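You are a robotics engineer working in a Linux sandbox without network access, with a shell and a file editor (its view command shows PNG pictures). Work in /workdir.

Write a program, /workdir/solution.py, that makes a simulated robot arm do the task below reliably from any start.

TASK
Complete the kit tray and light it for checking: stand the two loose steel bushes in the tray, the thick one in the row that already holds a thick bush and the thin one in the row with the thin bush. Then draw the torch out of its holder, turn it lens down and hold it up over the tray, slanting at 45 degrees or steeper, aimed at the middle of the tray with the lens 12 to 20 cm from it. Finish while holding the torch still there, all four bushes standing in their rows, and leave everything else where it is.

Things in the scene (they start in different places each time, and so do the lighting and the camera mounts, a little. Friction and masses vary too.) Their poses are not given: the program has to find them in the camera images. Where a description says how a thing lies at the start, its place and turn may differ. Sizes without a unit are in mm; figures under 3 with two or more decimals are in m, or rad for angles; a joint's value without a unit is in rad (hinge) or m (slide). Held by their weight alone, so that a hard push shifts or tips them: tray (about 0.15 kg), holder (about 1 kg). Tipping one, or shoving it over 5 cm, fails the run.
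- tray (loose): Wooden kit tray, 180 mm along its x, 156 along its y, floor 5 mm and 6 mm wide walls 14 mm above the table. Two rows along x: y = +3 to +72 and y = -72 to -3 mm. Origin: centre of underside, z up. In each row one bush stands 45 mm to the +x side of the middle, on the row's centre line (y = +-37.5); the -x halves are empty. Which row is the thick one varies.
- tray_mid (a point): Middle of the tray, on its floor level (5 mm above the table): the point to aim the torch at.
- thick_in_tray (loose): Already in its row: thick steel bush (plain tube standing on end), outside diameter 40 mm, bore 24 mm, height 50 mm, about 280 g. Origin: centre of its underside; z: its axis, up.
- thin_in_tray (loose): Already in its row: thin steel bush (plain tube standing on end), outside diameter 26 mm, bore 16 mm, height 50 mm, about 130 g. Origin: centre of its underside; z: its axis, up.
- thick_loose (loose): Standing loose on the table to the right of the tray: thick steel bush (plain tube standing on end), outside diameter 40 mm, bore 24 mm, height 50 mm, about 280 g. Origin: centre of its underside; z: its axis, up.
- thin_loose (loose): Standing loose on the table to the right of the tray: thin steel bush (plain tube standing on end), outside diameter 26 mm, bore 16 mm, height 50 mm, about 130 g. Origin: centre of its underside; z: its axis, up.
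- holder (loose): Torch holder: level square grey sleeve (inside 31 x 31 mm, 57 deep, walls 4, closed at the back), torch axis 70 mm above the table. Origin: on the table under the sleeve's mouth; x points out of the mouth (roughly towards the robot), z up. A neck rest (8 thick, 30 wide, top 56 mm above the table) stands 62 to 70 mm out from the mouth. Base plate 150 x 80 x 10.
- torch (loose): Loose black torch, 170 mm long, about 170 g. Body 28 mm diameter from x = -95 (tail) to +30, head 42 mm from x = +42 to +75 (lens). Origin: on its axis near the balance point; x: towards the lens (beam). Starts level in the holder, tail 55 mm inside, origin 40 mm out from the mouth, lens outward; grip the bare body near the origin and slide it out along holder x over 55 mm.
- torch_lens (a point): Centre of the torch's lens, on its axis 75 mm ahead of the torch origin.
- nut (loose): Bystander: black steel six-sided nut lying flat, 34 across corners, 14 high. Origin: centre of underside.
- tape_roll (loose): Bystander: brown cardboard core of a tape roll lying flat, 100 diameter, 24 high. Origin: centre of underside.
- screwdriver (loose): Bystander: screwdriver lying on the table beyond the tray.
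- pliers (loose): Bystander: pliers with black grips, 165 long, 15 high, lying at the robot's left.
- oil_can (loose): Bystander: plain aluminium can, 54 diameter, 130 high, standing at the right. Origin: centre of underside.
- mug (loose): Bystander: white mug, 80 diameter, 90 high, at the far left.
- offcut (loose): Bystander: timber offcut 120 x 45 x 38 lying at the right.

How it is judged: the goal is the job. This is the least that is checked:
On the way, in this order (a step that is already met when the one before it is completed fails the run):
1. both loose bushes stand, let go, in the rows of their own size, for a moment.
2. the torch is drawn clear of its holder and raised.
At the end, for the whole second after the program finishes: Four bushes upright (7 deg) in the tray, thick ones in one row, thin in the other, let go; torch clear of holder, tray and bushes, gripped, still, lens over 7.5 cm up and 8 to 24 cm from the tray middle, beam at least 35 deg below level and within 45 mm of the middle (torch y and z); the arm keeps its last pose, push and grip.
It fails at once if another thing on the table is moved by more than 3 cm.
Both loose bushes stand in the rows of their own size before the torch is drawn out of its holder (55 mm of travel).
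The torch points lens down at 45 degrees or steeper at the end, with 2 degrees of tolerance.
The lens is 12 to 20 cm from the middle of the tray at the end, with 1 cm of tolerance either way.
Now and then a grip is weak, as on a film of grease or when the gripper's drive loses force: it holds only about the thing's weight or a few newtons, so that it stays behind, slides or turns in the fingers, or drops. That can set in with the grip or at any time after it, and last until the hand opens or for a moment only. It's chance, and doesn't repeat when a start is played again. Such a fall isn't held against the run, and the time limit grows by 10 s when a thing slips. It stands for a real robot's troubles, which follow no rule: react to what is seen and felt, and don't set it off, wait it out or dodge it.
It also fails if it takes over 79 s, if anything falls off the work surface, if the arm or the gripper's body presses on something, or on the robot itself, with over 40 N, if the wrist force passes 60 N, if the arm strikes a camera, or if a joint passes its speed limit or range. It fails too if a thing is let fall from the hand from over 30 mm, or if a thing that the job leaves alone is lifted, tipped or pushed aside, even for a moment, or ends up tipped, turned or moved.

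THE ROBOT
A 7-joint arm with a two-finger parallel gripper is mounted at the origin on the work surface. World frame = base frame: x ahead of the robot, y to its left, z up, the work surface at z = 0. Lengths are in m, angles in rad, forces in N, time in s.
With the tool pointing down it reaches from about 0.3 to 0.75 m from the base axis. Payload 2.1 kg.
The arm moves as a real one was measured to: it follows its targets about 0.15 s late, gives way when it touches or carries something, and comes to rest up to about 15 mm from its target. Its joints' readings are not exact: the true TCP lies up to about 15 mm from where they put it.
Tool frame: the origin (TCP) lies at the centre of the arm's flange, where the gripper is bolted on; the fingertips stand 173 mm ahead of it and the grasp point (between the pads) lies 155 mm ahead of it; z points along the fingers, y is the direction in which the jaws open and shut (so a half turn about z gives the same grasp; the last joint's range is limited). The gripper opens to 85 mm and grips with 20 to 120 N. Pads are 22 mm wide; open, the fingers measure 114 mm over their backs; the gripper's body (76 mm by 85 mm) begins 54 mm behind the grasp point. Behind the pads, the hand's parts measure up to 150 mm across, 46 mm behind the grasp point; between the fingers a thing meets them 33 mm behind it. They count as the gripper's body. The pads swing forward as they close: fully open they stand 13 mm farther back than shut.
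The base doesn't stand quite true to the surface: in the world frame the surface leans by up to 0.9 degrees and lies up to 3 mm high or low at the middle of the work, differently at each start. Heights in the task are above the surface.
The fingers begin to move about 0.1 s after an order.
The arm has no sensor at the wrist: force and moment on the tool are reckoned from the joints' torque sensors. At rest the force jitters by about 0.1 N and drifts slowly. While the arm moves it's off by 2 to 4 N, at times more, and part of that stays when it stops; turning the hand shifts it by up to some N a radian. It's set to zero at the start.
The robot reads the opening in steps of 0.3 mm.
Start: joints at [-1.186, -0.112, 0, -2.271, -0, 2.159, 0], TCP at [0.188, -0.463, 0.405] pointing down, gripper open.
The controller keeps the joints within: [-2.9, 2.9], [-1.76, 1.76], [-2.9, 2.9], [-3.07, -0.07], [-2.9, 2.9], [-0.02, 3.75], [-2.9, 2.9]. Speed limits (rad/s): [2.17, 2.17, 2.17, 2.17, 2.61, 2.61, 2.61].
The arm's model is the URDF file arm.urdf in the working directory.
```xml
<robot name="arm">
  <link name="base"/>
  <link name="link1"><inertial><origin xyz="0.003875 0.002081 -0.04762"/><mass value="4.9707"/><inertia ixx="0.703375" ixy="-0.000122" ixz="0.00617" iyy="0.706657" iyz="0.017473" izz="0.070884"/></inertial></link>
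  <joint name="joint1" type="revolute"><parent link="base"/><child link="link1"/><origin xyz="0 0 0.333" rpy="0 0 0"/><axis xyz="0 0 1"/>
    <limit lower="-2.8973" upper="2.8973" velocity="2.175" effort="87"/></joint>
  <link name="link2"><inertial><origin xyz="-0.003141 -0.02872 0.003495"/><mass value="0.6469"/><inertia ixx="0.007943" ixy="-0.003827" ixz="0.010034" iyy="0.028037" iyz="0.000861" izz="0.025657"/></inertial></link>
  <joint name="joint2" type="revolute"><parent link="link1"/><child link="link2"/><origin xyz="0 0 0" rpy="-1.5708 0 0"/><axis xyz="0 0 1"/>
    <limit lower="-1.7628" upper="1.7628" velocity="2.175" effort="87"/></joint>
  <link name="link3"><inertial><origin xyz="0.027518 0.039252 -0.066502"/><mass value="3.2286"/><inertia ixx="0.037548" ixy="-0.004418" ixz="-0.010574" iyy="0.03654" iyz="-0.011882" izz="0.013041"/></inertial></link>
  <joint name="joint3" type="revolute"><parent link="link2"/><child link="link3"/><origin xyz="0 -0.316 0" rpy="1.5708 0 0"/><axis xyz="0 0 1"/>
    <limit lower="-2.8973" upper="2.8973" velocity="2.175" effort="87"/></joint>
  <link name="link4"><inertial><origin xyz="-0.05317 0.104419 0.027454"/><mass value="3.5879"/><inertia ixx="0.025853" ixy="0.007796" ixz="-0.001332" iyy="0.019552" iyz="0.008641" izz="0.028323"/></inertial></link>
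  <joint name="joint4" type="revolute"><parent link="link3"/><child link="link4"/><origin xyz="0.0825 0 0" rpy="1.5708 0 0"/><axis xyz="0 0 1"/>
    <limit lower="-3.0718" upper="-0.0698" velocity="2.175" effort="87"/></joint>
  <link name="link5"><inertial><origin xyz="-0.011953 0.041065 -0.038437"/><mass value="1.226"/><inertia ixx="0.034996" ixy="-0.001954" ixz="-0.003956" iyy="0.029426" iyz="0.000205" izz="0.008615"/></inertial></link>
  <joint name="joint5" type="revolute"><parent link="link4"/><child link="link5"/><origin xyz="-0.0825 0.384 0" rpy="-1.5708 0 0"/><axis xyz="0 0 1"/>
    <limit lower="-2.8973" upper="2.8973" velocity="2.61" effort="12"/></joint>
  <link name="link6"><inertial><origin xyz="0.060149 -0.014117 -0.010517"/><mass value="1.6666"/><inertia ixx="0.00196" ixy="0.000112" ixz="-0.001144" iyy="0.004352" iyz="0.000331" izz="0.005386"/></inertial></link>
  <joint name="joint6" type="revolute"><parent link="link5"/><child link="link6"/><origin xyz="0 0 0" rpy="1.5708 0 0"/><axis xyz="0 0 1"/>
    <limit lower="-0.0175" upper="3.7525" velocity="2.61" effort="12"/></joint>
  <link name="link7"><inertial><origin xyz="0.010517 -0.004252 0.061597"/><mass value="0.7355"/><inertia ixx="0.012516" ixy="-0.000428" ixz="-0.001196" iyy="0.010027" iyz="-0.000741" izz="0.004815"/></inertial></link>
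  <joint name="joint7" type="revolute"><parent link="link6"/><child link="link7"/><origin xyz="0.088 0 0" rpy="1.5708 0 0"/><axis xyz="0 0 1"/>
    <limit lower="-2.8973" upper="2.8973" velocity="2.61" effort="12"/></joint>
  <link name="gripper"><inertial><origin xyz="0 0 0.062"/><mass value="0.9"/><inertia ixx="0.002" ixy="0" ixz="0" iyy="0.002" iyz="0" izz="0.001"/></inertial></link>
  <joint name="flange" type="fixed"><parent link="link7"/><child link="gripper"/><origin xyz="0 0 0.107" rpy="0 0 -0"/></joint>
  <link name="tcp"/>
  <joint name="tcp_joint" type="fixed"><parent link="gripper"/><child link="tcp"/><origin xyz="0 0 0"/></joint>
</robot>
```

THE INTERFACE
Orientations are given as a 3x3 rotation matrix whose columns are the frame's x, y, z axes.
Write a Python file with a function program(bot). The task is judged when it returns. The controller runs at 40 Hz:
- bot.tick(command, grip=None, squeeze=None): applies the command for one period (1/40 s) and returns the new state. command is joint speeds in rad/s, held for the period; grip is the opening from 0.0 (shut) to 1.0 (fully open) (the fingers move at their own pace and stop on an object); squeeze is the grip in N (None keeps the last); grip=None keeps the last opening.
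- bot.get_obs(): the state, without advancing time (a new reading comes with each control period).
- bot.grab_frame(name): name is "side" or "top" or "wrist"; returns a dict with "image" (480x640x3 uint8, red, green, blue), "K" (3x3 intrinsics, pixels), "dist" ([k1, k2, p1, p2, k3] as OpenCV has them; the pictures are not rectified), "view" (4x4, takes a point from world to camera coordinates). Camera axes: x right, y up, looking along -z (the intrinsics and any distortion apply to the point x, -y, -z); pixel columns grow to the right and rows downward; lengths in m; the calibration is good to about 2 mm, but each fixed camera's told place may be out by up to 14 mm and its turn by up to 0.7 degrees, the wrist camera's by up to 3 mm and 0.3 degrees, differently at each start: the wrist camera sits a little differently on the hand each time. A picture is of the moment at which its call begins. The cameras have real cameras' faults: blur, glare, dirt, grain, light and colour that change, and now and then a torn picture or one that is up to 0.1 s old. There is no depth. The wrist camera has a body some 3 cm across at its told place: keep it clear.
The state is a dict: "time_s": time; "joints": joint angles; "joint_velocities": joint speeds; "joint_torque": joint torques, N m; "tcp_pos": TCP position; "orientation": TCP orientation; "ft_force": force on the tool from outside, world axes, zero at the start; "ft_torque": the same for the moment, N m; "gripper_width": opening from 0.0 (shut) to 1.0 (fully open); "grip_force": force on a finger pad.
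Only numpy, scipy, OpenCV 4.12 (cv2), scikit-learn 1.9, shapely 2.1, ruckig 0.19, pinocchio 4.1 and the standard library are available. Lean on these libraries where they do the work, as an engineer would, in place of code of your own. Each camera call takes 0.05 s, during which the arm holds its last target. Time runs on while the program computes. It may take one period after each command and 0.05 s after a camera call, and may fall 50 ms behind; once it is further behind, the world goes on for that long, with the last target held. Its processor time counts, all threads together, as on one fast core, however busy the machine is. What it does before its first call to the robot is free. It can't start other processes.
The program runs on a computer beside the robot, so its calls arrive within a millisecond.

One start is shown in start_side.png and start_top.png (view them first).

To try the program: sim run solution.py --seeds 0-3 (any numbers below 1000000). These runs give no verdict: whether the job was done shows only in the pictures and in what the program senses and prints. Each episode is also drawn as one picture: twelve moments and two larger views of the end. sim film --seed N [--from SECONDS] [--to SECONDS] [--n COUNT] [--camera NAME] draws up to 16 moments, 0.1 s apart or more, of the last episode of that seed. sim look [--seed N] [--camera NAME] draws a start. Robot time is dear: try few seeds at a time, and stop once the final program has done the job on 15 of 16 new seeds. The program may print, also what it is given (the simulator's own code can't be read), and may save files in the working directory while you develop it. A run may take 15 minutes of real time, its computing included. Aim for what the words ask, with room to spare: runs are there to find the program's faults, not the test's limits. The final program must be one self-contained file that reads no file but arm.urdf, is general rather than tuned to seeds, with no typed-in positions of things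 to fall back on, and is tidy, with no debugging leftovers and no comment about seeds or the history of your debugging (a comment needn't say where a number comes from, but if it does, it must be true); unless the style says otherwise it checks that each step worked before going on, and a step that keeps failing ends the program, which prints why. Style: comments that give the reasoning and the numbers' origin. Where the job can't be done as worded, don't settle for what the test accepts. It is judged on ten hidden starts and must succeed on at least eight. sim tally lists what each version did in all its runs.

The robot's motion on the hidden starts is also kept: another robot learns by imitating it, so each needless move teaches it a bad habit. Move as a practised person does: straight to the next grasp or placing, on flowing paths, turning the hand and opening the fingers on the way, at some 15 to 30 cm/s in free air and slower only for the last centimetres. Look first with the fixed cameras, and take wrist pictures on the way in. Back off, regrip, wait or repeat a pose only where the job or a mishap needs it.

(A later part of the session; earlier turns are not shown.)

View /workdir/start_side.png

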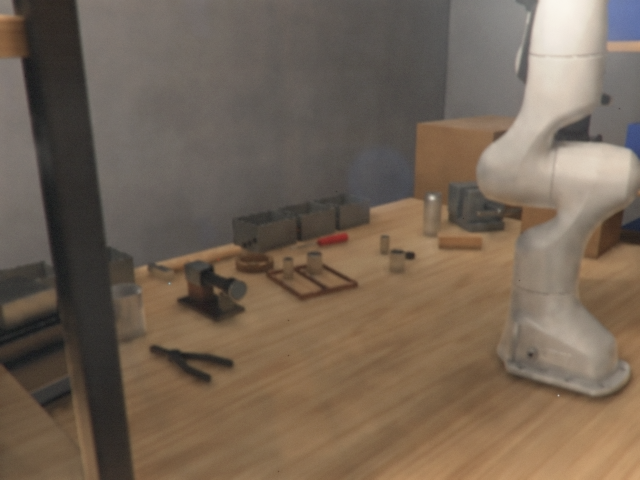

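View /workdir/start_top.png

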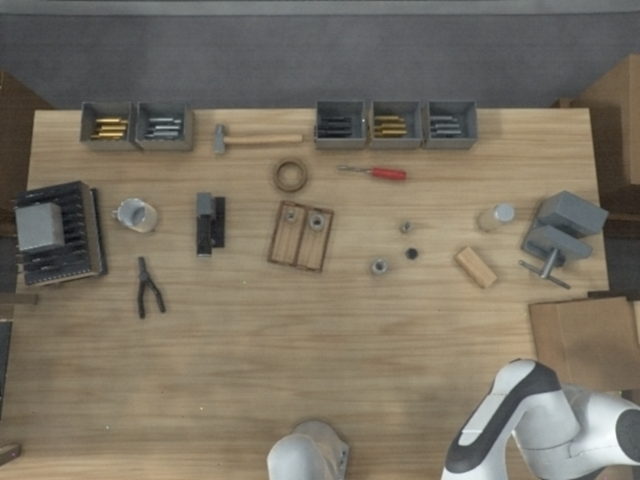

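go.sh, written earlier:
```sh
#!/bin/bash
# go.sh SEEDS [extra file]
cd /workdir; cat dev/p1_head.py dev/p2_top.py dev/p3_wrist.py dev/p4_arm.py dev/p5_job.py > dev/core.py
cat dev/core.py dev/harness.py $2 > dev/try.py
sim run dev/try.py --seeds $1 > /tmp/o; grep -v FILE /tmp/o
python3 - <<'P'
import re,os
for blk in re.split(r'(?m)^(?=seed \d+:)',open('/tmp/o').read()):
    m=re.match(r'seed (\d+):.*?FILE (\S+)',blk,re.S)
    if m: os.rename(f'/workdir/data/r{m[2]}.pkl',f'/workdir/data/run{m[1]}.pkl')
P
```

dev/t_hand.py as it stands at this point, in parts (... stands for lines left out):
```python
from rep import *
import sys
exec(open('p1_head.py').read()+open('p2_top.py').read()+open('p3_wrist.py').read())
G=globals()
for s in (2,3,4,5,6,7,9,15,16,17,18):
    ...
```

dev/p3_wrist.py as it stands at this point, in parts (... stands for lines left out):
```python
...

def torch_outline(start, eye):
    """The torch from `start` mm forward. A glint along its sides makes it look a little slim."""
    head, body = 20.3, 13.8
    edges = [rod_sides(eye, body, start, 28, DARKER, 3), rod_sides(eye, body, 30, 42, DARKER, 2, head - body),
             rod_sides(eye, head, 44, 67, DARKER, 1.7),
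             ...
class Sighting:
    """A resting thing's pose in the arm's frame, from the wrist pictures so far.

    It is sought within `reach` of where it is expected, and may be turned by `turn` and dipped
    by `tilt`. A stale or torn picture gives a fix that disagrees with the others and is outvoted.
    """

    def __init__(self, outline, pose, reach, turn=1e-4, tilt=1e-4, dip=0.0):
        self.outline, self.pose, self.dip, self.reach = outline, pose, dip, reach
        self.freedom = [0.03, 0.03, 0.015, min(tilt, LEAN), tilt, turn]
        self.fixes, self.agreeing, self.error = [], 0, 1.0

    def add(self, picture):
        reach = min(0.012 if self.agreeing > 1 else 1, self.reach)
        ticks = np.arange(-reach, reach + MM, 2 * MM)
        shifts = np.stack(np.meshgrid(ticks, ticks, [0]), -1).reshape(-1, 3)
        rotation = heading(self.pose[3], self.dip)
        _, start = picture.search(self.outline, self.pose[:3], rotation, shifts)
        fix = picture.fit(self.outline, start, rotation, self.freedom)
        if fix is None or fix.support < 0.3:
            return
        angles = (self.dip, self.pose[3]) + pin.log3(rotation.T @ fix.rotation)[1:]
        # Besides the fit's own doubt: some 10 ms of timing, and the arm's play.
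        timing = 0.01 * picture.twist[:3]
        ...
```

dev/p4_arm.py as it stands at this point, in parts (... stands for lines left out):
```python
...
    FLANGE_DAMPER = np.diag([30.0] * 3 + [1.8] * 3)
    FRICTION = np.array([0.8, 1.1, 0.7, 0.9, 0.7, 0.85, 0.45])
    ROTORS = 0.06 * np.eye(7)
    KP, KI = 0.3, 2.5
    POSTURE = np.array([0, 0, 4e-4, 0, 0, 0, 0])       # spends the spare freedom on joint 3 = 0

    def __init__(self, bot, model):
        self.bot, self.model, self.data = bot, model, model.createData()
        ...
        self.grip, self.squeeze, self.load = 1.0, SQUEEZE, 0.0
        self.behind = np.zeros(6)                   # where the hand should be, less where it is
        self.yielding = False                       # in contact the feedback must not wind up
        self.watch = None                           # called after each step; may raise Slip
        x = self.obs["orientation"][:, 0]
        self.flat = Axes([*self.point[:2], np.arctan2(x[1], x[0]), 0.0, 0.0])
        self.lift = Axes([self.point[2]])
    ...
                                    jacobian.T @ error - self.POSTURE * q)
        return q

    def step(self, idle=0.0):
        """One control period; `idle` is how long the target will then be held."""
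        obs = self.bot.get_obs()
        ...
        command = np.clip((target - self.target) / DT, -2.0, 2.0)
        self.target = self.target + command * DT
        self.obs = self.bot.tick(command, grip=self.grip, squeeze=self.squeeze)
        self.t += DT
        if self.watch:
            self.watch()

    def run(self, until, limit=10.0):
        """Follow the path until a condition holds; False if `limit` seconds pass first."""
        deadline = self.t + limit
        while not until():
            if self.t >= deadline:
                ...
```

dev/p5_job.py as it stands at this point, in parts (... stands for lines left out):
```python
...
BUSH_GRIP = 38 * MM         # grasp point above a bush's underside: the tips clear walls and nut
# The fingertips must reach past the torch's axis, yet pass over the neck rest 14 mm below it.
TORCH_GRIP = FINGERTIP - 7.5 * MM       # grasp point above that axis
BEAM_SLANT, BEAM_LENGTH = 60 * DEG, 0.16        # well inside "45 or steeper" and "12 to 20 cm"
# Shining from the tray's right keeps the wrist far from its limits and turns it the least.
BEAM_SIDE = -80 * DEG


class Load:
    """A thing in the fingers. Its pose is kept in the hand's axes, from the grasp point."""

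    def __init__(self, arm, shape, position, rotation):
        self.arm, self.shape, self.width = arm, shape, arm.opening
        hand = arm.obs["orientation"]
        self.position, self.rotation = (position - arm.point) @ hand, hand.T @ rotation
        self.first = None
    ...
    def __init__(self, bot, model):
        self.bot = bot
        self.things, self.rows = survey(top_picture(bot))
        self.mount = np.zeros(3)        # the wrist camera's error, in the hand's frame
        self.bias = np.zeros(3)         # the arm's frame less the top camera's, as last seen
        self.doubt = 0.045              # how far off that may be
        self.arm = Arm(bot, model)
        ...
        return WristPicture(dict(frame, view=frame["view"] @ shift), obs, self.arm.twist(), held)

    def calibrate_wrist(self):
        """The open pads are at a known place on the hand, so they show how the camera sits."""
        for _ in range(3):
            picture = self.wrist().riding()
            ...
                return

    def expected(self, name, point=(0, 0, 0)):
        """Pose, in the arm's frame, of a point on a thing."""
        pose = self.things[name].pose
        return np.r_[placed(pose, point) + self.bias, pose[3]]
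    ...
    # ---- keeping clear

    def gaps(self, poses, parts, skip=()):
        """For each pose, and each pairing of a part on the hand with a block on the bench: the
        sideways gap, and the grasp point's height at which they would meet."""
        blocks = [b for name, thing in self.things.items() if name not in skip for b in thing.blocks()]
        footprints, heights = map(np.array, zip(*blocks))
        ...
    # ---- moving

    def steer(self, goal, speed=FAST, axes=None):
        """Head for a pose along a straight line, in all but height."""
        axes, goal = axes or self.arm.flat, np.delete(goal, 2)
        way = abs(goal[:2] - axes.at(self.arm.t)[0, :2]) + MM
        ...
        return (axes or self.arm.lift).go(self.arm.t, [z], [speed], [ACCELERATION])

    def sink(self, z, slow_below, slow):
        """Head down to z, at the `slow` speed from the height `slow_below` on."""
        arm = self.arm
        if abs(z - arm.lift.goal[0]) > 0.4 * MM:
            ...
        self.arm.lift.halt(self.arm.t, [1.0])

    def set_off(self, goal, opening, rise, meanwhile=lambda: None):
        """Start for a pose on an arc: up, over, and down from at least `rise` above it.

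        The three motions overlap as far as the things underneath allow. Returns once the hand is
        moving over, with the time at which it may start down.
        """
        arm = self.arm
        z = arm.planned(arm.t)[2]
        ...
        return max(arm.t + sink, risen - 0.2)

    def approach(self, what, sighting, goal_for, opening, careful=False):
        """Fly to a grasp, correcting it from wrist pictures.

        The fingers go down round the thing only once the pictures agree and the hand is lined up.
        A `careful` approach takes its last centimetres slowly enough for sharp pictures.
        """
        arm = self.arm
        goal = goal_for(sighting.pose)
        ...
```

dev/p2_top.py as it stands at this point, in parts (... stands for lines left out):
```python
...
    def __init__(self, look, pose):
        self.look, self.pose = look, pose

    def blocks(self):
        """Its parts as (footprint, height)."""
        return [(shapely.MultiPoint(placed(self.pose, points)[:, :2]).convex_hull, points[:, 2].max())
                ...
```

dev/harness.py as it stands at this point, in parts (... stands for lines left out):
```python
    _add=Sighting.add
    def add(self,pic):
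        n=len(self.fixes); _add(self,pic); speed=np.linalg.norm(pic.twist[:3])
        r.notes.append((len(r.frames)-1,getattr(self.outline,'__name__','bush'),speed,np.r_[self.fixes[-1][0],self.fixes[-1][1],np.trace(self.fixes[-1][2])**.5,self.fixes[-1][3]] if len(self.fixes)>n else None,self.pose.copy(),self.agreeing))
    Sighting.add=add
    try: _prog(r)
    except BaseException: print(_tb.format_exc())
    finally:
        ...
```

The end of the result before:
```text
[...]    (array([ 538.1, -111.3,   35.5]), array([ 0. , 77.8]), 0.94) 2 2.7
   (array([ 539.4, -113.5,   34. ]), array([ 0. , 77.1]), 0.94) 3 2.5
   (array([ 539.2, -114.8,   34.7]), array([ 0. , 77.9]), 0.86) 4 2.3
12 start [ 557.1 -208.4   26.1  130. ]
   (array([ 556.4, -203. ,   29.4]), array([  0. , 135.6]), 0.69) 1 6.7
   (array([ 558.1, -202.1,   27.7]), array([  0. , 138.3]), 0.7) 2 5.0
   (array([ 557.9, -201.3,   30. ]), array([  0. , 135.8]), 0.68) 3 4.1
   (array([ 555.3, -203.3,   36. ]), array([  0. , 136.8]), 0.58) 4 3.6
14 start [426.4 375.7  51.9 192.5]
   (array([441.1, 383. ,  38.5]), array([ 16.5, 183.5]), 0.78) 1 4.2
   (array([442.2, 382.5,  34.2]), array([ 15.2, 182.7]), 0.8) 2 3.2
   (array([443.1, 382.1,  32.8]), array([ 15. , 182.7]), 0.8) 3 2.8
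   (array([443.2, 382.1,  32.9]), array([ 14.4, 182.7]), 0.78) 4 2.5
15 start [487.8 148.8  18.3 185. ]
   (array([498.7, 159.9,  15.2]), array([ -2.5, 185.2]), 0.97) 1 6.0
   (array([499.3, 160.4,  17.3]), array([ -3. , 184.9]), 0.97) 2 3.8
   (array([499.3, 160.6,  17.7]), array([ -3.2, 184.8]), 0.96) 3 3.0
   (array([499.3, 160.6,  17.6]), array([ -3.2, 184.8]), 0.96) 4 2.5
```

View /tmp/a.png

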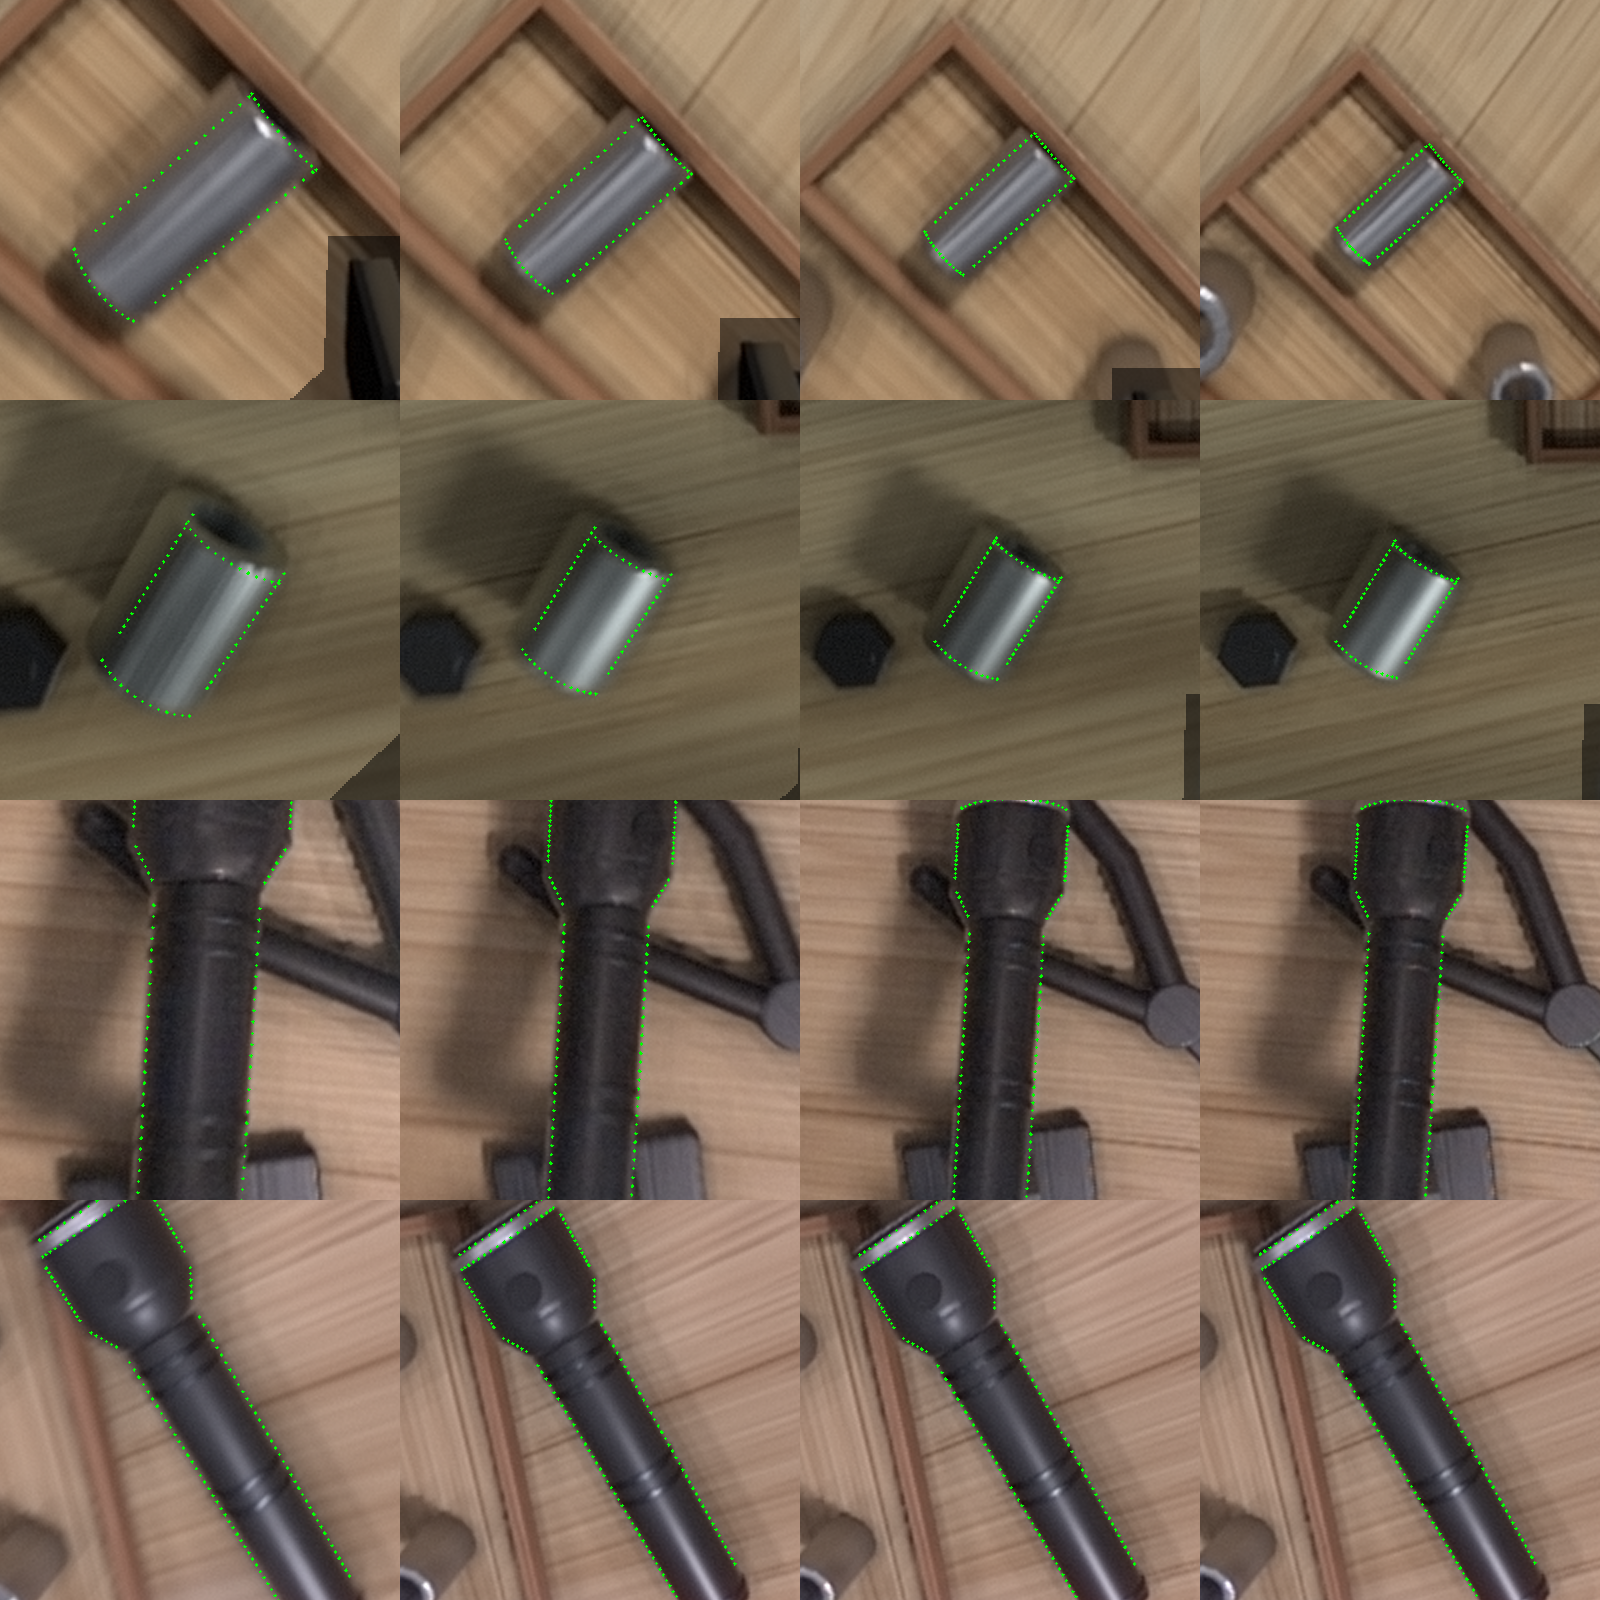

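```bash
cd /workdir/dev; cp p5_job.py old_p5.py; python3 - <<'E'
s=open('p3_wrist.py').read()
s=s.replace("head, body = 20.3, 13.8","head, body = 20.2, 13.7")
s=s.replace('''    It is sought within `reach` of where it is expected, and may be turned by `turn` and dipped
    by `tilt`. A stale or torn picture gives a fix that disagrees with the others and is outvoted.
    """

    def __init__(self, outline, pose, reach, turn=1e-4, tilt=1e-4, dip=0.0):
        self.outline, self.pose, self.dip, self.reach = outline, pose, dip, reach
        self.freedom = [0.03, 0.03, 0.015, min(tilt, LEAN), tilt, turn]
''','''    It is sought within `reach` of the expected pose and dip; `turn`, `tilt` and `rise` are how
    far its yaw, dip and height may be off. A stale or torn picture gives a fix that disagrees
    with the others and is outvoted.
    """

    def __init__(self, outline, pose, reach, turn=1e-4, tilt=1e-4, rise=0.015, dip=0.0):
        self.outline, self.pose, self.reach = outline, pose, reach
        self.dip = self.expected_dip = dip
        self.freedom = [0.03, 0.03, rise, min(tilt, LEAN), tilt, turn]
''')
s=s.replace("rotation = heading(self.pose[3], self.dip)","rotation = heading(self.pose[3], self.expected_dip)")
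s=s.replace("angles = (self.dip, self.pose[3]) +","angles = (self.expected_dip, self.pose[3]) +")
open('p3_wrist.py','w').write(s)

s=open('p4_arm.py').read().replace('rot_z(','heading(')
s=s.replace('''    KP, KI = 0.3, 2.5
''','''    KP, KI = 0.3, 2.5
    BUMP = 22.0         # N: twice what moving and a load add up to, about half the 40 N allowed
''')
s=s.replace('''        self.watch = None                           # called after each step; may raise Slip
''','''        self.pressed = False
        self.watch = None                           # called after each step
''')
s=s.replace('''    def step(self, idle=0.0):''','''    def reaches(self, pose):
        """Whether the joints get to a pose within their range, with no flip and no straight elbow."""
        q = self.q
        for between in np.linspace(self.planned(self.t), pose, 13)[1:]:
            q, before = self.solve(q, between), q
            if (np.minimum(q - JOINT_LOW, JOINT_HIGH - q) < 0.1).any() or abs(q - before).max() > 0.5:
                return False
        return q[3] < -0.7

    def give_way(self):
        """Drop the path and stay where the hand is now."""
        self.flat = Axes(np.r_[self.point[:2], self.planned(self.t)[3:]])
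        self.lift = Axes([self.point[2]])

    def step(self, idle=0.0):''')
s=s.replace('''        self.t += DT
        if self.watch:''','''        self.t += DT
        force = np.linalg.norm(self.obs["ft_force"])
        was_pressed, self.pressed = self.pressed, force > self.BUMP / (2 if self.pressed else 1)
        if self.pressed and not was_pressed and not self.yielding:
            self.give_way()
            raise Mishap("the hand met something")
        if self.watch:''')
open('p4_arm.py','w').write(s)
E
cat > p5_job.py <<'E'
# ---------------------------------------------------------------- what is in the fingers

class Load:
    """A thing in the fingers. Its pose is kept in the hand's axes, from the grasp point.

    A kind of load gives its `mass`, `shape` and `outline`, the SHIFTS and DIPS by which it could
    slip, the FREEDOM of its fit, and the PLAY beyond which its TELLTALE point has surely moved.
    """
    WEAK = 8.0      # N on a pad: at 5 N a bush was seen to stay behind, at 16 N to hold

    def __init__(self, arm, position, rotation):
        self.arm, self.width, self.source = arm, arm.opening, arm.planned(arm.t + 1)
        self.position, self.rotation = self.in_hand(position, rotation)
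        self.position[1] = 0                # the jaws centre it
        self.gripped_at = self.position
        self.slips, self.suspect = 0, False
        self.seen_at = self.firm_at = arm.t

    def in_hand(self, position, rotation):
        hand = self.arm.obs["orientation"]
        return (position - self.arm.point) @ hand, hand.T @ rotation

    def world(self):
        hand = self.arm.obs["orientation"]
        return self.arm.point + hand @ self.position, hand @ self.rotation

    def parts(self):
        return [points @ self.rotation.T + self.position for points in self.shape]

    def upright_pitch(self):
        """The hand's pitch at which the thing's z points up."""
        return np.arctan2(self.rotation[0, 2], -self.rotation[2, 2])

    def hand_for(self, target, yaw, dip=0.0, point=(0, 0, 0)):
        """The hand's pose that brings a point of the thing to a target."""
        pose = hand_pose(target, yaw, self.upright_pitch() + dip)
        pose[:3] -= hand_rotation(pose) @ (self.position + self.rotation @ point)
        return pose

    def lost(self):
        return self.arm.opening < self.width - 5 * MM

    def weak_for(self):
        return self.arm.t - self.firm_at

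    def feel(self):
        """Follow the pads' force, and squeeze harder once it fades."""
        arm = self.arm
        if self.lost():
            raise Mishap(f"the {self.name} slipped from the fingers")
        if arm.obs["grip_force"] < 0.6 * SQUEEZE:
            arm.squeeze = FULL_SQUEEZE
        if arm.obs["grip_force"] > self.WEAK:
            self.firm_at = arm.t

    def observe(self, picture):
        """Check its place in the fingers. A slip is believed once two pictures running show it."""
        picture, (position, rotation) = picture.riding(), self.world()
        for dips in ([0], self.DIPS):
            turned = [rotation @ heading(0, dip) for dip in dips]
            found = [picture.search(self.outline, position, r, self.SHIFTS @ r.T) for r in turned]
            best = np.argmax([score for score, _ in found])
            fix = picture.fit(self.outline, found[best][1], turned[best], self.FREEDOM)
            if fix and fix.support > self.SUPPORT:
                break
        else:
            return
        moved = fix.position - position + (fix.rotation - rotation) @ self.TELLTALE
        if np.linalg.norm(moved) < self.PLAY:
            self.seen_at, self.suspect = self.arm.t, False
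        elif self.suspect:
            self.position, self.rotation = self.in_hand(fix.position, fix.rotation)
            self.slips, self.suspect, self.arm.squeeze = self.slips + 1, False, FULL_SQUEEZE
        else:
            self.suspect = True


class HeldBush(Load):
    """It hangs below the pads, so it can only slide down; the pads cover 30 mm of it."""
    SHIFTS, DIPS = np.outer(np.arange(-30, 7, 2) * MM, (0, 0, 1)), [0]
    FREEDOM, SUPPORT = [MM, MM, 3 * MM, 1e-4, 1e-4, 1e-4], 0.25
    TELLTALE, PLAY = (0, 0, BUSH_HEIGHT), 5 * MM

    def __init__(self, arm, position, rotation, bush, thing):
        super().__init__(arm, position, rotation)
        self.name, self.mass, self.thing = bush.name, bush.mass, thing
        self.shape, self.outline = [post(bush.radius + MM, BUSH_HEIGHT)], partial(standing_outline, bush)


class HeldTorch(Load):
    """It can slide along its axis and turn about the pads."""
    name, mass = "torch", TORCH_MASS
    shape, outline = [points for points, _ in TORCH_LOOK.parts] - np.array([0, 0, TORCH_LYING]), None
    SHIFTS, DIPS = np.outer(np.arange(-24, 25, 1.5) * MM, (1, 0, 0)), np.arange(-40, 41, 10) * DEG
    FREEDOM, SUPPORT = [0.01, MM, 2 * MM, 1e-4, 0.15, 0.02], 0.45
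    TELLTALE, PLAY = (TORCH_LENS, 0, 0), 7.5 * MM
    outline = staticmethod(partial(torch_outline, 14))


# ---------------------------------------------------------------- the job

FAST, RISE, SINK, DRAW, CREEP = 0.26, 0.18, 0.15, 0.12, 0.028       # m/s
ACCELERATION = 0.65
TRIES = 7
MARGIN = 16 * MM            # left between the hand or its load and what it passes
BUSH_GRIP = 38 * MM         # grasp point above a bush's underside: the tips clear walls and nut
# The fingertips must reach past the torch's axis, yet pass over the neck rest 14 mm below it.
TORCH_GRIP = FINGERTIP - 7.5 * MM       # grasp point above that axis
# The torch's tail leaves the sleeve after 55 mm: before the first the holder still carries it.
STILL_IN, SURELY_OUT = 50 * MM, 62 * MM
BEAM_SLANT, BEAM_LENGTH = 60 * DEG, 0.16        # well inside "45 or steeper" and "12 to 20 cm"
# Shining from the tray's right keeps the wrist far from its limits and turns it the least.
BEAM_SIDE = -80 * DEG


def hand_parts(opening):
    """Boxes about the grasp point: pads, finger joints, knuckles, body, camera, wrist."""
    half = opening / 2 / MM
    return [box(-12, 12, -half - 15, half + 15, -25, 18), box(-20, 20, -half - 33, half + 33, -45, -25),
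            box(-20, 20, -75, 75, -90, -44), box(-38, 38, -43, 43, -155, -54),
            box(-95, -55, -43, -3, -143, -105), box(-50, 50, -50, 50, -260, -155)]


def azimuth(point):
    return np.arctan2(point[1], point[0])


def near_azimuth(yaw, point):
    """The same yaw, counted within half a turn of the direction in which the arm reaches."""
    return azimuth(point) + wrap(yaw - azimuth(point))


class Job:
    def __init__(self, bot, model):
        self.bot = bot
        self.picture = top_picture(bot)
        self.things, self.slots = survey(self.picture)
        self.bench = empty_bench(self.picture, [self.things[bush.name] for bush in self.slots])
        self.loose = [THICK, THIN]      # the bushes still to be stood in their rows
        self.drawn = 0.0                # how far the torch has come out of its holder
        self.load = None
        self.tray = None                # its pose in the arm's frame, once seen close up
        self.bias = np.zeros(3)         # the arm's frame less the top camera's, as last seen
        self.doubt = 0.045              # how far off that may be
        self.mount = np.zeros(3)        # the wrist camera's error, in the hand's frame
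        self.looked_at = -1.0
        self.arm = Arm(bot, model)
        self.home = self.arm.planned(0)
        self.calibrate_wrist()

    def run(self):
        for attempt in range(TRIES):
            try:
                if attempt:
                    self.recover()
                while self.loose:
                    bush = self.next_bush()
                    self.pick_bush(bush)
                    self.place_bush(bush)
                if self.drawn < STILL_IN:
                    self.draw_torch()
                else:
                    self.pick_torch()
                return self.aim()
            except Mishap as mishap:
                print(f"At {self.arm.obs['time_s']:.1f} s {mishap}.")
        raise Failure(f"{TRIES} things went wrong")

    # ---- seeing

    def wrist(self):
        arm = self.arm
        frame = arm.look()
        self.looked_at, hand = arm.t, arm.obs["orientation"]
        shift = np.eye(4)
        shift[:3, 3] = hand @ self.mount
        held = [part @ hand.T + arm.point for part in self.load.parts()] if self.load else []
        return WristPicture(dict(frame, view=frame["view"] @ shift), arm.obs, arm.twist(), held)

    def due(self, period):
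        """Whether to take a wrist picture: every so often, and at once to confirm a slip."""
        return self.arm.t >= self.looked_at + (2 * DT if self.load and self.load.suspect else period)

    def calibrate_wrist(self):
        """The open pads are at a known place on the hand, so they show how the camera sits."""
        for _ in range(3):
            picture = self.wrist().riding()
            flange, rotation = self.arm.obs["tcp_pos"], self.arm.obs["orientation"]
            fix = picture.fit(pads_outline, flange, rotation, [3 * MM] * 3 + [1e-4] * 3)
            if fix and fix.support > 0.7:
                self.mount = (fix.position - flange) @ rotation
                return

    def expected(self, name, point=(0, 0, 0)):
        """Pose, in the arm's frame, of a point on a thing."""
        pose = self.things[name].pose
        return np.r_[placed(pose, point) + self.bias, pose[3]]

    def in_row(self, bush, pose, tray):
        """Whether a bush at a pose is in its row, 2 mm or more from the walls."""
        x, y, _ = (pose[:3] - tray[:3]) @ heading(tray[3])
        return max(abs(x) - 82 * MM, abs(y - self.slots[bush][1]) - 32.5 * MM) < -bush.radius

    # ---- keeping clear

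    def gaps(self, poses, parts, skip=None):
        """For each pose, and each pairing of a part on the hand with a block on the bench: the
        sideways gap, and the grasp point's height at which they would meet."""
        blocks = [b for name, thing in self.things.items() if name != skip for b in thing.blocks()]
        footprints, heights = map(np.array, zip(*blocks))
        rotations = np.array([hand_rotation(pose).T for pose in poses])
        gaps, levels = [], []
        for part in parts:
            points = part @ rotations
            hulls = shapely.convex_hull(shapely.linestrings((points + poses[:, None, :3] - self.bias)[..., :2]))
            gaps.append(shapely.distance(hulls[:, None], footprints))
            levels.append(heights + self.bias[2] - points[..., 2].min(1, keepdims=True))
        return np.hstack(gaps), np.hstack(levels)

    def choose(self, poses, wish, opening, enough, skip):
        """Of the hand's poses within reach, the one with enough room that is nearest a wished yaw."""
        poses = np.array(poses)
        gaps, levels = self.gaps(poses, hand_parts(opening), skip)
        room = np.where(levels + 6 * MM > poses[:, 2:3], gaps, 1).min(1)
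        cost = abs(poses[:, 3] - wish) - np.minimum(room, enough) / (8 * MM)    # 8 mm is worth a radian
        for pose in poses[cost.argsort()]:
            if self.arm.reaches(pose):
                return pose
        raise Failure(f"the {skip} is out of reach")

    # ---- moving

    def steer(self, goal, speed=FAST, axes=None):
        """Head for a pose along a straight line, in all but height."""
        axes, goal = axes or self.arm.flat, np.delete(goal, 2)
        way = abs(goal[:2] - axes.at(self.arm.t)[0, :2]) + MM
        share = way.max() / np.linalg.norm(way)
        return axes.go(self.arm.t, goal, [speed * share] * 2 + [1.0, 0.7, 0.7],
                       [ACCELERATION * share] * 2 + [2.5, 1.6, 1.6])

    def correct(self, goal, least, speed=FAST):
        if abs(np.delete(goal, 2) - self.arm.flat.goal).max() > least:
            self.steer(goal, speed)

    def climb(self, z, speed, axes=None):
        return (axes or self.arm.lift).go(self.arm.t, [z], [speed], [ACCELERATION])

    def sink(self, z, slow_below, slow):
        """Head down to z, at the `slow` speed from the height `slow_below` on."""
        arm = self.arm
        if abs(z - arm.lift.goal[0]) > 0.4 * MM:
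            creeping = arm.planned(arm.t)[2] < slow_below + 2 * MM
            self.climb(z, slow if creeping else SINK)
            if not creeping:
                arm.lift.slow_down(arm.t, slow_below, slow, ACCELERATION)

    def set_off(self, goal, opening, rise, meanwhile=lambda: None):
        """Start for a pose on an arc: up, over, and down from at least `rise` above it.

        The three motions overlap as far as the things underneath allow. Returns once the hand is
        moving over, with the time at which it may start down.
        """
        arm = self.arm
        flat = self.steer(goal, axes=Axes(arm.flat.goal))
        times = np.linspace(0, flat.ends - arm.t, 30)
        track = np.insert([flat.at(arm.t + t)[0] for t in times], 2, 0, axis=1)
        parts = hand_parts(max(opening, arm.opening)) + (self.load.parts() if self.load else [])
        gaps, levels = self.gaps(track, parts)
        # Anywhere there may be something as low as the lowest block, such as the pliers.
        hang = -np.array([(np.concatenate(parts) @ hand_rotation(pose)[2]).min() for pose in track])
        floor = np.maximum(np.where(gaps < MARGIN, levels, 0).max(1), self.bias[2] + TRAY_WALL + hang) + MARGIN
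        # Turns count by the levers of the fingers (4 cm) and of the hand (10 cm).
        leaving, arriving = (np.linalg.norm((track - end) * (1, 1, 0, 0.04, 0.1, 0.1), axis=1) < 3 * MM
                             for end in track[[0, -1]])
        floor[leaving | arriving] = 0
        cruise = max(floor.max() + 4 * MM, goal[2] + rise, arm.planned(arm.t)[2])

        def first_clear(axes, sign):
            return next(d for d in np.arange(0, 10, 2 * DT)
                        if all(axes.at(arm.t + t + sign * d)[0, 0] >= f for t, f in zip(times, floor)))

        up = self.climb(cruise, RISE)
        start, risen = arm.t + first_clear(up, 1), up.ends
        floor = np.where(arriving, 0, np.maximum(floor, goal[2] + 0.7 * rise - MM))
        wait = first_clear(self.climb(goal[2], SINK, Axes([cruise])), -1)
        while arm.t < start:
            meanwhile()
            arm.step()
        self.steer(goal)
        return max(arm.t + wait, risen - 0.2)

    def approach(self, name, sighting, goal_for, opening, careful):
        """Fly to a grasp, correcting it from wrist pictures.

        The fingers go down round the thing only once the pictures agree and the hand is lined up.
        A `careful` approach takes its last centimetres slowly enough for sharp pictures.
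        """
        arm = self.arm
        goal = goal_for()
        there_already = np.linalg.norm(goal[:2] - arm.point[:2]) < 0.05
        sink_at = self.set_off(goal, opening, 0.05 if there_already else 0.1)
        arm.open_to(opening)
        slow_zone, tolerance = (0.05, 1.6 * MM) if careful else (-1, 4 * MM)
        # Until the thing is seen, keep above all that the top camera's error could put in the way.
        gaps, levels = self.gaps(goal[None], hand_parts(opening))
        blind = max(goal[2] + 0.065, np.where(gaps < sighting.reach, levels, 0).max() + MARGIN)
        above = 32 * MM     # from here the tips still clear the thing; nearer, they hide too much
        look_from, deadline, cleared = arm.flat.ends - 0.5, max(sink_at, arm.flat.ends) + 3, False
        while not (cleared and arm.left() < 0.1):
            if arm.t > deadline:
                raise Mishap(f"the wrist camera did not find the {name}")
            if arm.t >= look_from and self.due(0.12) and (not cleared or arm.point[2] > goal[2] + above):
                sighting.add(self.wrist())
                goal = goal_for()
                self.correct(goal, 0.4 * MM)
            if arm.t >= sink_at:
                off = np.linalg.norm(arm.planned(arm.t + 0.25)[:2] - goal[:2])
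                cleared = cleared or (off < 3 * MM and sighting.agreeing > 1 and sighting.error < tolerance)
                near = sighting.agreeing and off < MARGIN
                self.sink(goal[2] if cleared else goal[2] + above if near else blind, goal[2] + slow_zone, 0.075)
            arm.step()

    def close_on(self, name, width):
        """Shut the fingers and check that there is something of that width between them."""
        arm = self.arm
        arm.yielding = True
        arm.open_to(0)
        arm.run(lambda: arm.opening < width + 3 * MM and arm.obs["grip_force"] > 0.7 * SQUEEZE, 0.9)
        arm.yielding = False
        if abs(arm.opening - width) > 5 * MM:
            raise Mishap(f"the fingers missed the {name}, closing to {arm.opening / MM:.0f} mm")

    def hold(self, load):
        self.load, self.arm.load, self.arm.watch = load, load.mass, load.feel

    def release(self, opening):
        arm = self.arm
        self.load, arm.load, arm.watch, arm.squeeze = None, 0.0, None, SQUEEZE
        wide = min(arm.opening + 7 * MM, opening - 2 * MM)
        arm.open_to(opening)
        arm.run(lambda: arm.opening > wide, 1.0)
        arm.yielding = False

    def set_down(self, goal_for, rise, lifting=lambda: None, carrying=lambda: None):
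        """Carry the load to where it should rest, and lower it until it does."""
        arm = self.arm
        sink_at = self.set_off(goal_for(), 0, rise, lifting)
        while arm.t < sink_at:
            carrying()
            arm.step()
        forces, lags = deque(maxlen=12), deque(maxlen=12)
        while True:
            z = goal_for()[2]
            self.sink(z - 14 * MM, z + 5 * MM, CREEP)
            forces.append(arm.obs["ft_force"][2])
            lags.append(-arm.behind[2])
            arm.yielding = arm.point[2] < z + 10 * MM
            # In free air the force wanders by 2 N and the lag by 2 mm, more while speeding up.
            leeway = 1 if arm.yielding else 2
            if (forces[-1] > np.median(forces) + 4.5 * leeway or arm.left() < -0.2
                    or lags[-1] > max(np.median(lags), 0) + 3 * MM * leeway):
                break
            if not arm.yielding:
                carrying()
            arm.step()
        if arm.yielding:
            self.climb(arm.point[2], CREEP)
        else:
            arm.give_way()
            arm.yielding = True

    # ---- the bushes

    def next_bush(self):
        """The first bush in the order that makes the shortest way."""
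        def way(bushes):
            stops = [self.arm.point]
            for bush in bushes:
                stops += [self.expected(bush.name)[:3], self.expected("tray", self.slots[bush])[:3]]
            stops.append(self.expected("holder")[:3])
            return np.linalg.norm(np.diff(stops, axis=0)[:, :2], axis=1).sum()
        return min(permutations(self.loose), key=way)[0]

    def pick_bush(self, bush):
        grasp = self.grasp_standing if self.things[bush.name].stands() else self.grasp_lying
        position, rotation = grasp(bush, 2 * bush.radius + 24 * MM)
        self.close_on(bush.name, 2 * bush.radius)
        self.hold(HeldBush(self.arm, position, rotation, bush, self.things.pop(bush.name)))

    def grasp_standing(self, bush, opening):
        """Bring the open fingers round a standing bush; returns its pose."""
        seen = Sighting(partial(standing_outline, bush), self.expected(bush.name), self.doubt)

        def goal(yaw):
            return hand_pose(seen.pose[:3] + (0, 0, BUSH_GRIP), yaw)

        yaws = azimuth(seen.pose) + np.arange(-100, 101, 10) * DEG
        wish = (azimuth(seen.pose) + self.things["tray"].pose[3]) / 2
        yaw = self.choose([goal(yaw) for yaw in yaws], wish, opening, 20 * MM, bush.name)[3]
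        self.approach(bush.name, seen, partial(goal, yaw), opening, careful=False)
        self.bias, self.doubt = seen.pose[:3] - self.things[bush.name].pose[:3], 0.025
        return seen.pose[:3], np.eye(3)

    def grasp_lying(self, bush, opening):
        """The same for a fallen one. The hand leans 50 degrees back, so that leaning 40 forward
        will stand the bush up; 24 mm above the bench its tips then pass 3 mm over it."""
        pose = self.expected(bush.name, (0, 0, bush.radius))
        seen = Sighting(partial(lying_outline, bush), pose, self.doubt, turn=0.15, rise=MM)
        grip = (BUSH_GRIP - BUSH_HEIGHT / 2, 0, max(24 * MM - bush.radius, 7 * MM))

        def goal(turn):
            yaw = seen.pose[3] + turn
            return hand_pose(placed(np.r_[seen.pose[:3], yaw], grip), yaw, -50 * DEG)

        ends = [goal(near_azimuth(pose[3] + turn, pose) - pose[3]) for turn in (0, np.pi)]
        turn = self.choose(ends, azimuth(pose), opening, 20 * MM, bush.name)[3] - pose[3]
        self.approach(bush.name, seen, partial(goal, turn), opening, careful=True)
        rotation = heading(seen.pose[3] + turn, 90 * DEG)
        return seen.pose[:3] - BUSH_HEIGHT / 2 * rotation[:, 2], rotation

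    def place_bush(self, bush):
        arm, load = self.arm, self.load
        pose = self.expected("tray") if self.tray is None else self.tray
        tray = Sighting(tray_outline, pose, 0.024, turn=0.06, tilt=LEAN)
        opening = 2 * bush.radius + 18 * MM

        def goal(yaw):
            return load.hand_for(placed(tray.pose, self.slots[bush]), yaw)

        yaws = azimuth(pose) + np.arange(-110, 111, 10) * DEG
        yaw = self.choose([goal(yaw) for yaw in yaws], (load.source[3] + pose[3]) / 2, opening, 12 * MM, "tray")[3]

        def lifting():
            if load.weak_for() > 2 * DT:
                raise Mishap(f"the grip on the {bush.name} was too weak")

        def carrying():
            if arm.flat.ends - arm.t < 0.7 and self.due(0.17):
                picture = self.wrist()
                load.observe(picture)
                tray.add(picture)
                self.correct(goal(yaw), 1.5 * MM)

        self.set_down(partial(goal, yaw), 0.028, lifting, carrying)
        position = load.world()[0]
        self.release(opening)
        self.tray, self.bias = tray.pose, tray.pose[:3] - self.things["tray"].pose[:3]
        self.things[bush.name] = Thing(standing_look(bush), np.r_[position - self.bias, 0])
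        self.check_standing(bush)
        self.loose.remove(bush)

    def check_standing(self, bush):
        """Look at the bush just let go, while the fingers rise past it."""
        arm = self.arm
        seen = Sighting(partial(standing_outline, bush), self.expected(bush.name), 10 * MM)
        z = arm.point[2]
        self.climb(z + 0.1, RISE)
        while not (seen.agreeing and self.in_row(bush, seen.pose, self.tray)):
            if arm.left() < 0:
                raise Mishap(f"the {bush.name} was not seen standing in its row")
            if arm.point[2] > z + 8 * MM and self.due(0.1):
                seen.add(self.wrist())
            arm.step()

    # ---- the torch

    def grasp_torch(self, seen, opening):
        """Grip the torch near its origin, lens towards the camera, which then keeps it in view."""
        def goal():
            # The last joint gives out beyond this; the closing jaws turn the torch by the rest.
            turn = np.clip(wrap(seen.pose[3] - np.pi - azimuth(seen.pose)), -155 * DEG, 155 * DEG)
            pose = hand_pose(seen.pose[:3], azimuth(seen.pose) + turn, seen.dip)
            pose[:3] -= TORCH_GRIP * hand_rotation(pose)[:, 2]
            return pose

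        if not self.arm.reaches(goal()):
            raise Failure("the torch is out of reach")
        self.approach("torch", seen, goal, opening, careful=True)
        self.close_on("torch", 2 * TORCH_RADIUS)
        self.hold(HeldTorch(self.arm, seen.pose[:3], heading(goal()[3] + np.pi, seen.dip)))

    def watch_torch(self):
        if self.due(0.2):
            self.load.observe(self.wrist())

    def follow_draw(self):
        """One period of the draw, keeping count of how far the torch itself has come."""
        self.watch_torch()
        self.arm.step()
        seat = self.expected("holder", TORCH_IN_HOLDER)
        self.drawn = (self.load.world()[0] - seat[:3]) @ heading(seat[3])[:, 0]

    def draw_torch(self):
        arm, before = self.arm, self.drawn
        pose = self.expected("holder", TORCH_IN_HOLDER + (before, 0, 0))
        seen = Sighting(partial(holder_outline, before), pose, 0.03, turn=0.06, tilt=LEAN)
        self.grasp_torch(seen, 64 * MM)
        self.bias = self.bias + seen.pose[:3] - pose[:3]
        load, out = self.load, np.r_[heading(seen.pose[3])[:, 0], 0, 0, 0]
        arm.yielding = True
        self.climb(arm.lift.goal[0] + MM, CREEP)        # takes its weight off the neck rest
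        while self.drawn < SURELY_OUT:
            slid = (load.position - load.gripped_at)[0]
            self.correct(load.source + (85 * MM - before + slid) * out, MM, DRAW)
            # The hand needs 25 mm to stop; later than that the torch has to come right out.
            if (load.slips or load.weak_for() > 2 * DT) and self.drawn < STILL_IN - 25 * MM:
                raise Mishap("the grip on the torch was too weak to draw it")
            if arm.left() < -0.3:
                raise Failure("the torch is stuck in its holder")
            self.follow_draw()
        arm.yielding = False

    def pick_torch(self):
        """Pick it up from the bench, where it may lean with its tail on the neck rest."""
        pose = self.expected("torch", (0, 0, TORCH_LYING))
        body, rest = self.things["torch"].blocks()[0][0], self.things["holder"].blocks()[1][0]
        leaning = body.distance(rest) < 5 * MM
        pose[2] += 25 * MM * leaning
        seen = Sighting(partial(torch_outline, -90), pose, 0.03, turn=0.1, tilt=0.15,
                        dip=17 * DEG if leaning else TORCH_LYING_DIP)
        self.grasp_torch(seen, 50 * MM)
        del self.things["torch"]

    def aim(self):
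        """Hold the torch over the tray, allowing for how it sits in the fingers."""
        arm, load = self.arm, self.load
        self.things["holder"].look = EMPTY_HOLDER_LOOK
        middle = placed(self.expected("tray") if self.tray is None else self.tray, (0, 0, TRAY_FLOOR))

        def goal():
            return load.hand_for(middle, azimuth(middle) + BEAM_SIDE, BEAM_SLANT, (TORCH_LENS + BEAM_LENGTH, 0, 0))

        def carrying():
            self.watch_torch()
            if (load.weak_for() > 0.3 or load.slips > 2 or arm.t > load.seen_at + 1.2
                    or abs(load.upright_pitch()) > 15 * DEG):
                raise Mishap("the torch would not stay put in the fingers")

        sink_at = self.set_off(goal(), 0, 0, carrying)
        # It must be seen in place after the hand has stopped, and for longer if the grip has faded.
        while load.seen_at < arm.t + arm.left() + (0.7 if arm.squeeze > SQUEEZE else 0.1) or load.weak_for():
            carrying()
            self.correct(goal(), MM)
            if arm.t >= sink_at:
                self.sink(goal()[2], -1, CREEP)
            arm.step()
        if np.linalg.norm(arm.point - goal()[:3]) > 0.01:
            raise Failure("the arm did not get the torch over the tray")

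    # ---- after a mishap

    def recover(self):
        """Stop, empty the hand without dropping anything, and know again where things are."""
        arm, load = self.arm, self.load
        arm.flat.halt(arm.t, [1.0, 1.0, 3.0, 2.0, 2.0])
        arm.lift.halt(arm.t, [1.0])
        if isinstance(load, HeldTorch) and self.drawn < STILL_IN:
            arm.watch = None
            while arm.left() > -0.15:
                self.follow_draw()
            self.drawn = min(self.drawn, STILL_IN - MM)
            self.release(64 * MM)
        elif load and not load.lost():
            self.put_down()
        else:
            stayed = isinstance(load, HeldBush) and np.linalg.norm((arm.point - load.source[:3])[:2]) < 0.03
            self.release(64 * MM)
            if stayed:
                self.things[load.name] = load.thing
            else:
                self.take_stock()

    def put_down(self):
        """Put a bush back where it was, or the torch on bare wood, to grip it afresh."""
        arm, load = self.arm, self.load
        if isinstance(load, HeldBush):
            goal, thing = load.source + (0, 0, 10 * MM, 0, 0, 0), load.thing    # it may hang lower now
        else:
            yaw = arm.flat.goal[2]
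            spot = bare_spot(self.picture, (arm.point - self.bias) * (1, 1, 0), yaw + np.pi)
            goal = load.hand_for(spot + self.bias + (0, 0, TORCH_LYING), yaw, TORCH_LYING_DIP)
            thing = Thing(TORCH_LOOK, np.r_[spot, yaw + np.pi])
        self.set_down(lambda: goal, 0)
        self.release(load.width + 22 * MM)
        self.things[load.name] = thing

    def take_stock(self):
        """Go back to the start, out of the top camera's way, and find the loose things again."""
        arm = self.arm
        self.climb(self.home[2], RISE)
        arm.run(lambda: arm.point[2] > 0.1)         # over whatever has fallen
        self.set_off(self.home, 0, 0)
        arm.run(lambda: arm.left() < 0)
        self.picture, tray = top_picture(self.bot), self.things["tray"]
        before = tray.pose
        find_again(self.picture, self.bench, self.things, self.slots, self.drawn >= STILL_IN)
        if self.tray is not None:
            self.tray = self.tray + tray.pose - before
        self.loose = [bush for bush in self.slots if not (
            self.things[bush.name].stands() and self.in_row(bush, self.things[bush.name].pose, tray.pose))]


def program(bot):
    model = pin.buildModelFromUrdf("arm.urdf")
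    try:
        Job(bot, model).run()
    except Failure as failure:
        print(f"Stopped: {failure}.")
E
python3 - <<'E'
s=open('/workdir/dev/p5_job.py').read()
s=s.replace('''    shape, outline = [points for points, _ in TORCH_LOOK.parts] - np.array([0, 0, TORCH_LYING]), None
''','''    shape = [points for points, _ in torch_parts(0, 0)]
    outline = staticmethod(partial(torch_outline, 14))
''').replace('''    TELLTALE, PLAY = (TORCH_LENS, 0, 0), 7.5 * MM
    outline = staticmethod(partial(torch_outline, 14))
''','''    TELLTALE, PLAY = (TORCH_LENS, 0, 0), 7.5 * MM
''')
open('/workdir/dev/p5_job.py','w').write(s)
s=open('/workdir/dev/p2_top.py').read()
s=s.replace('''    def blocks(self):''','''    def stands(self):
        """Whether a bush is on its end."""
        return self.look.height == BUSH_HEIGHT

    def blocks(self):''')
open('/workdir/dev/p2_top.py','w').write(s)
s=open('/workdir/dev/harness.py').read()
s=s.replace("np.r_[self.fixes[-1][0],self.fixes[-1][1],","np.r_[self.fixes[-1][0],self.fixes[-1][1][1],").replace("getattr(self.outline,'__name__','bush')","getattr(self.outline,'func',self.outline).__name__")
s=s.replace("    try: _prog(r)","""    _obs=Load.observe
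    def observe(self,pic):
        n=self.slips; _obs(self,pic)
        r.hand.append((self.arm.obs['time_s'],self.name,self.seen_at==self.arm.t,self.suspect))
        if self.slips>n: print('  slip seen %.2f'%self.arm.obs['time_s'],self.name,(self.position/MM).round(1),round(self.upright_pitch()/DEG,1))
    Load.observe=observe; r.hand=[]
    try: _prog(r)""")
s=s.replace("    finally:\n","""    finally:
        print('  in-hand:',''.join(n[2] +('+' if ok else '?' if su else '-') for t,n,ok,su in r.hand).replace('r','').replace('i',''), 'maxF %.0f'%max(np.linalg.norm(t[0]['ft_force']) for t in r.ticks), 'min grip',[round(min([t[0]['grip_force'] for t in r.ticks if abs(t[0]['time_s']-h[0])<.1])) for h in r.hand[1::3]])
""")
open('/workdir/dev/harness.py','w').write(s)
E
cat fakebot.py | head -40; ./go.sh 19-22
```

```text
import numpy as np, pinocchio as pin
class Fake:
    """my own rough arm model, from the fit, for tuning without robot time"""
    def __init__(s,seed=0):
        r=np.random.default_rng(seed); s.M=pin.buildModelFromUrdf('arm.urdf'); s.D=s.M.createData(); s.F=s.M.getFrameId('tcp')
        s.q=np.array([-1.186,-0.112,0,-2.271,0,2.159,0]); s.v=np.zeros(7); s.t=0; s.qt=s.q.copy(); s.buf=[s.q.copy()]*int(r.uniform(.055,.085)/.0025)
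        s.fc=np.array([0.8,1.25,0.73,0.93,0.5,0.85,0.42])*r.uniform(.6,1.5,7); s.m=r.uniform(-.2,.2); s.log=[]
    def adv(s,cmd,n):
        h=.0025
        for i in range(n):
            s.qt=s.qt+cmd*h; s.buf.append(s.qt); qt=s.buf.pop(0)
            J=pin.computeFrameJacobian(s.M,s.D,s.q,s.F,pin.LOCAL_WORLD_ALIGNED)
            K=np.diag([40,30,50,25,35,25,10.])+J.T@np.diag([690.]*3+[12]*3)@J; Dm=np.diag([4.8,6.5,4.3,5.2,3,1.9,.9])+J.T@np.diag([33.]*3+[1.8]*3)@J
            Mm=pin.crba(s.M,s.D,s.q)+.09*np.eye(7)
            A=Mm+h*Dm; b=Mm@s.v+h*(K@(qt-s.q)-J[2]*9.81*s.m)
            v=s.v.copy()
            for it in range(4):
                for j in range(7):
                    x=b[j]-A[j]@v+A[j,j]*v[j]; v[j]=np.sign(x)*max(abs(x)-h*s.fc[j],0)/A[j,j]
            s.v=v; s.q=s.q+h*v; s.t+=h
    def get_obs(s):
        pin.framesForwardKinematics(s.M,s.D,s.q); T=s.D.oMf[s.F]
        return dict(time_s=s.t,joints=s.q.copy(),joint_velocities=s.v.copy(),tcp_pos=T.translation.copy(),orientation=T.rotation.copy(),gripper_width=1)
    def tick(s,c,grip=None,squeeze=None): s.adv(c,10); s.log.append(c); return s.get_obs()
    def grab_frame(s,n): s.adv(np.zeros(7),20)
seed 19: ran (20.12 s, 0.65 s of it while the program computed)
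  peaks (forces smoothed over 0.04 s; joint_speed as a share of its limit): {'wrist_N': 6.79, 'joint_speed': 0.39}
  printed:
      in-hand: ++++++++++++++++++++++++ maxF 12 min grip [59, 61, 61, 60, 60, 60, 60, 60]
seed 20: ran (20.54 s, 0.59 s of it while the program computed)
  peaks (forces smoothed over 0.04 s; joint_speed as a share of its limit): {'wrist_N': 7.39, 'joint_speed': 0.51}
  printed:
      in-hand: ++++++++++++++++++++++++++ maxF 19 min grip [59, 59, 60, 0, 59, 59, 59, 59, 59]
seed 21: ran (20.25 s, 0.57 s of it while the program computed)
  peaks (forces smoothed over 0.04 s; joint_speed as a share of its limit): {'wrist_N': 8.58, 'joint_speed': 0.46}
  printed:
      slip seen 15.95 torch [ 1.  -0.1 12. ] -5.8
      in-hand: +++++++++++++?-++++++++++++ maxF 23 min grip [59, 59, 60, 12, 121, 121, 121, 121, 121]
seed 22: ran (18.44 s, 0.64 s of it while the program computed)
  peaks (forces smoothed over 0.04 s; joint_speed as a share of its limit): {'wrist_N': 7.06, 'joint_speed': 0.49}
  printed:
      in-hand: ++++++++++++++++++++++++++ maxF 11 min grip [59, 59, 60, 0, 59, 59, 59, 59, 59]
seed 19 drawn, picture: /workdir/pics/film_67_19.png
seed 20 drawn, picture: /workdir/pics/film_67_20.png
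seed 21 drawn, picture: /workdir/pics/film_67_21.png
seed 22 drawn, picture: /workdir/pics/film_67_22.png
4 run
```

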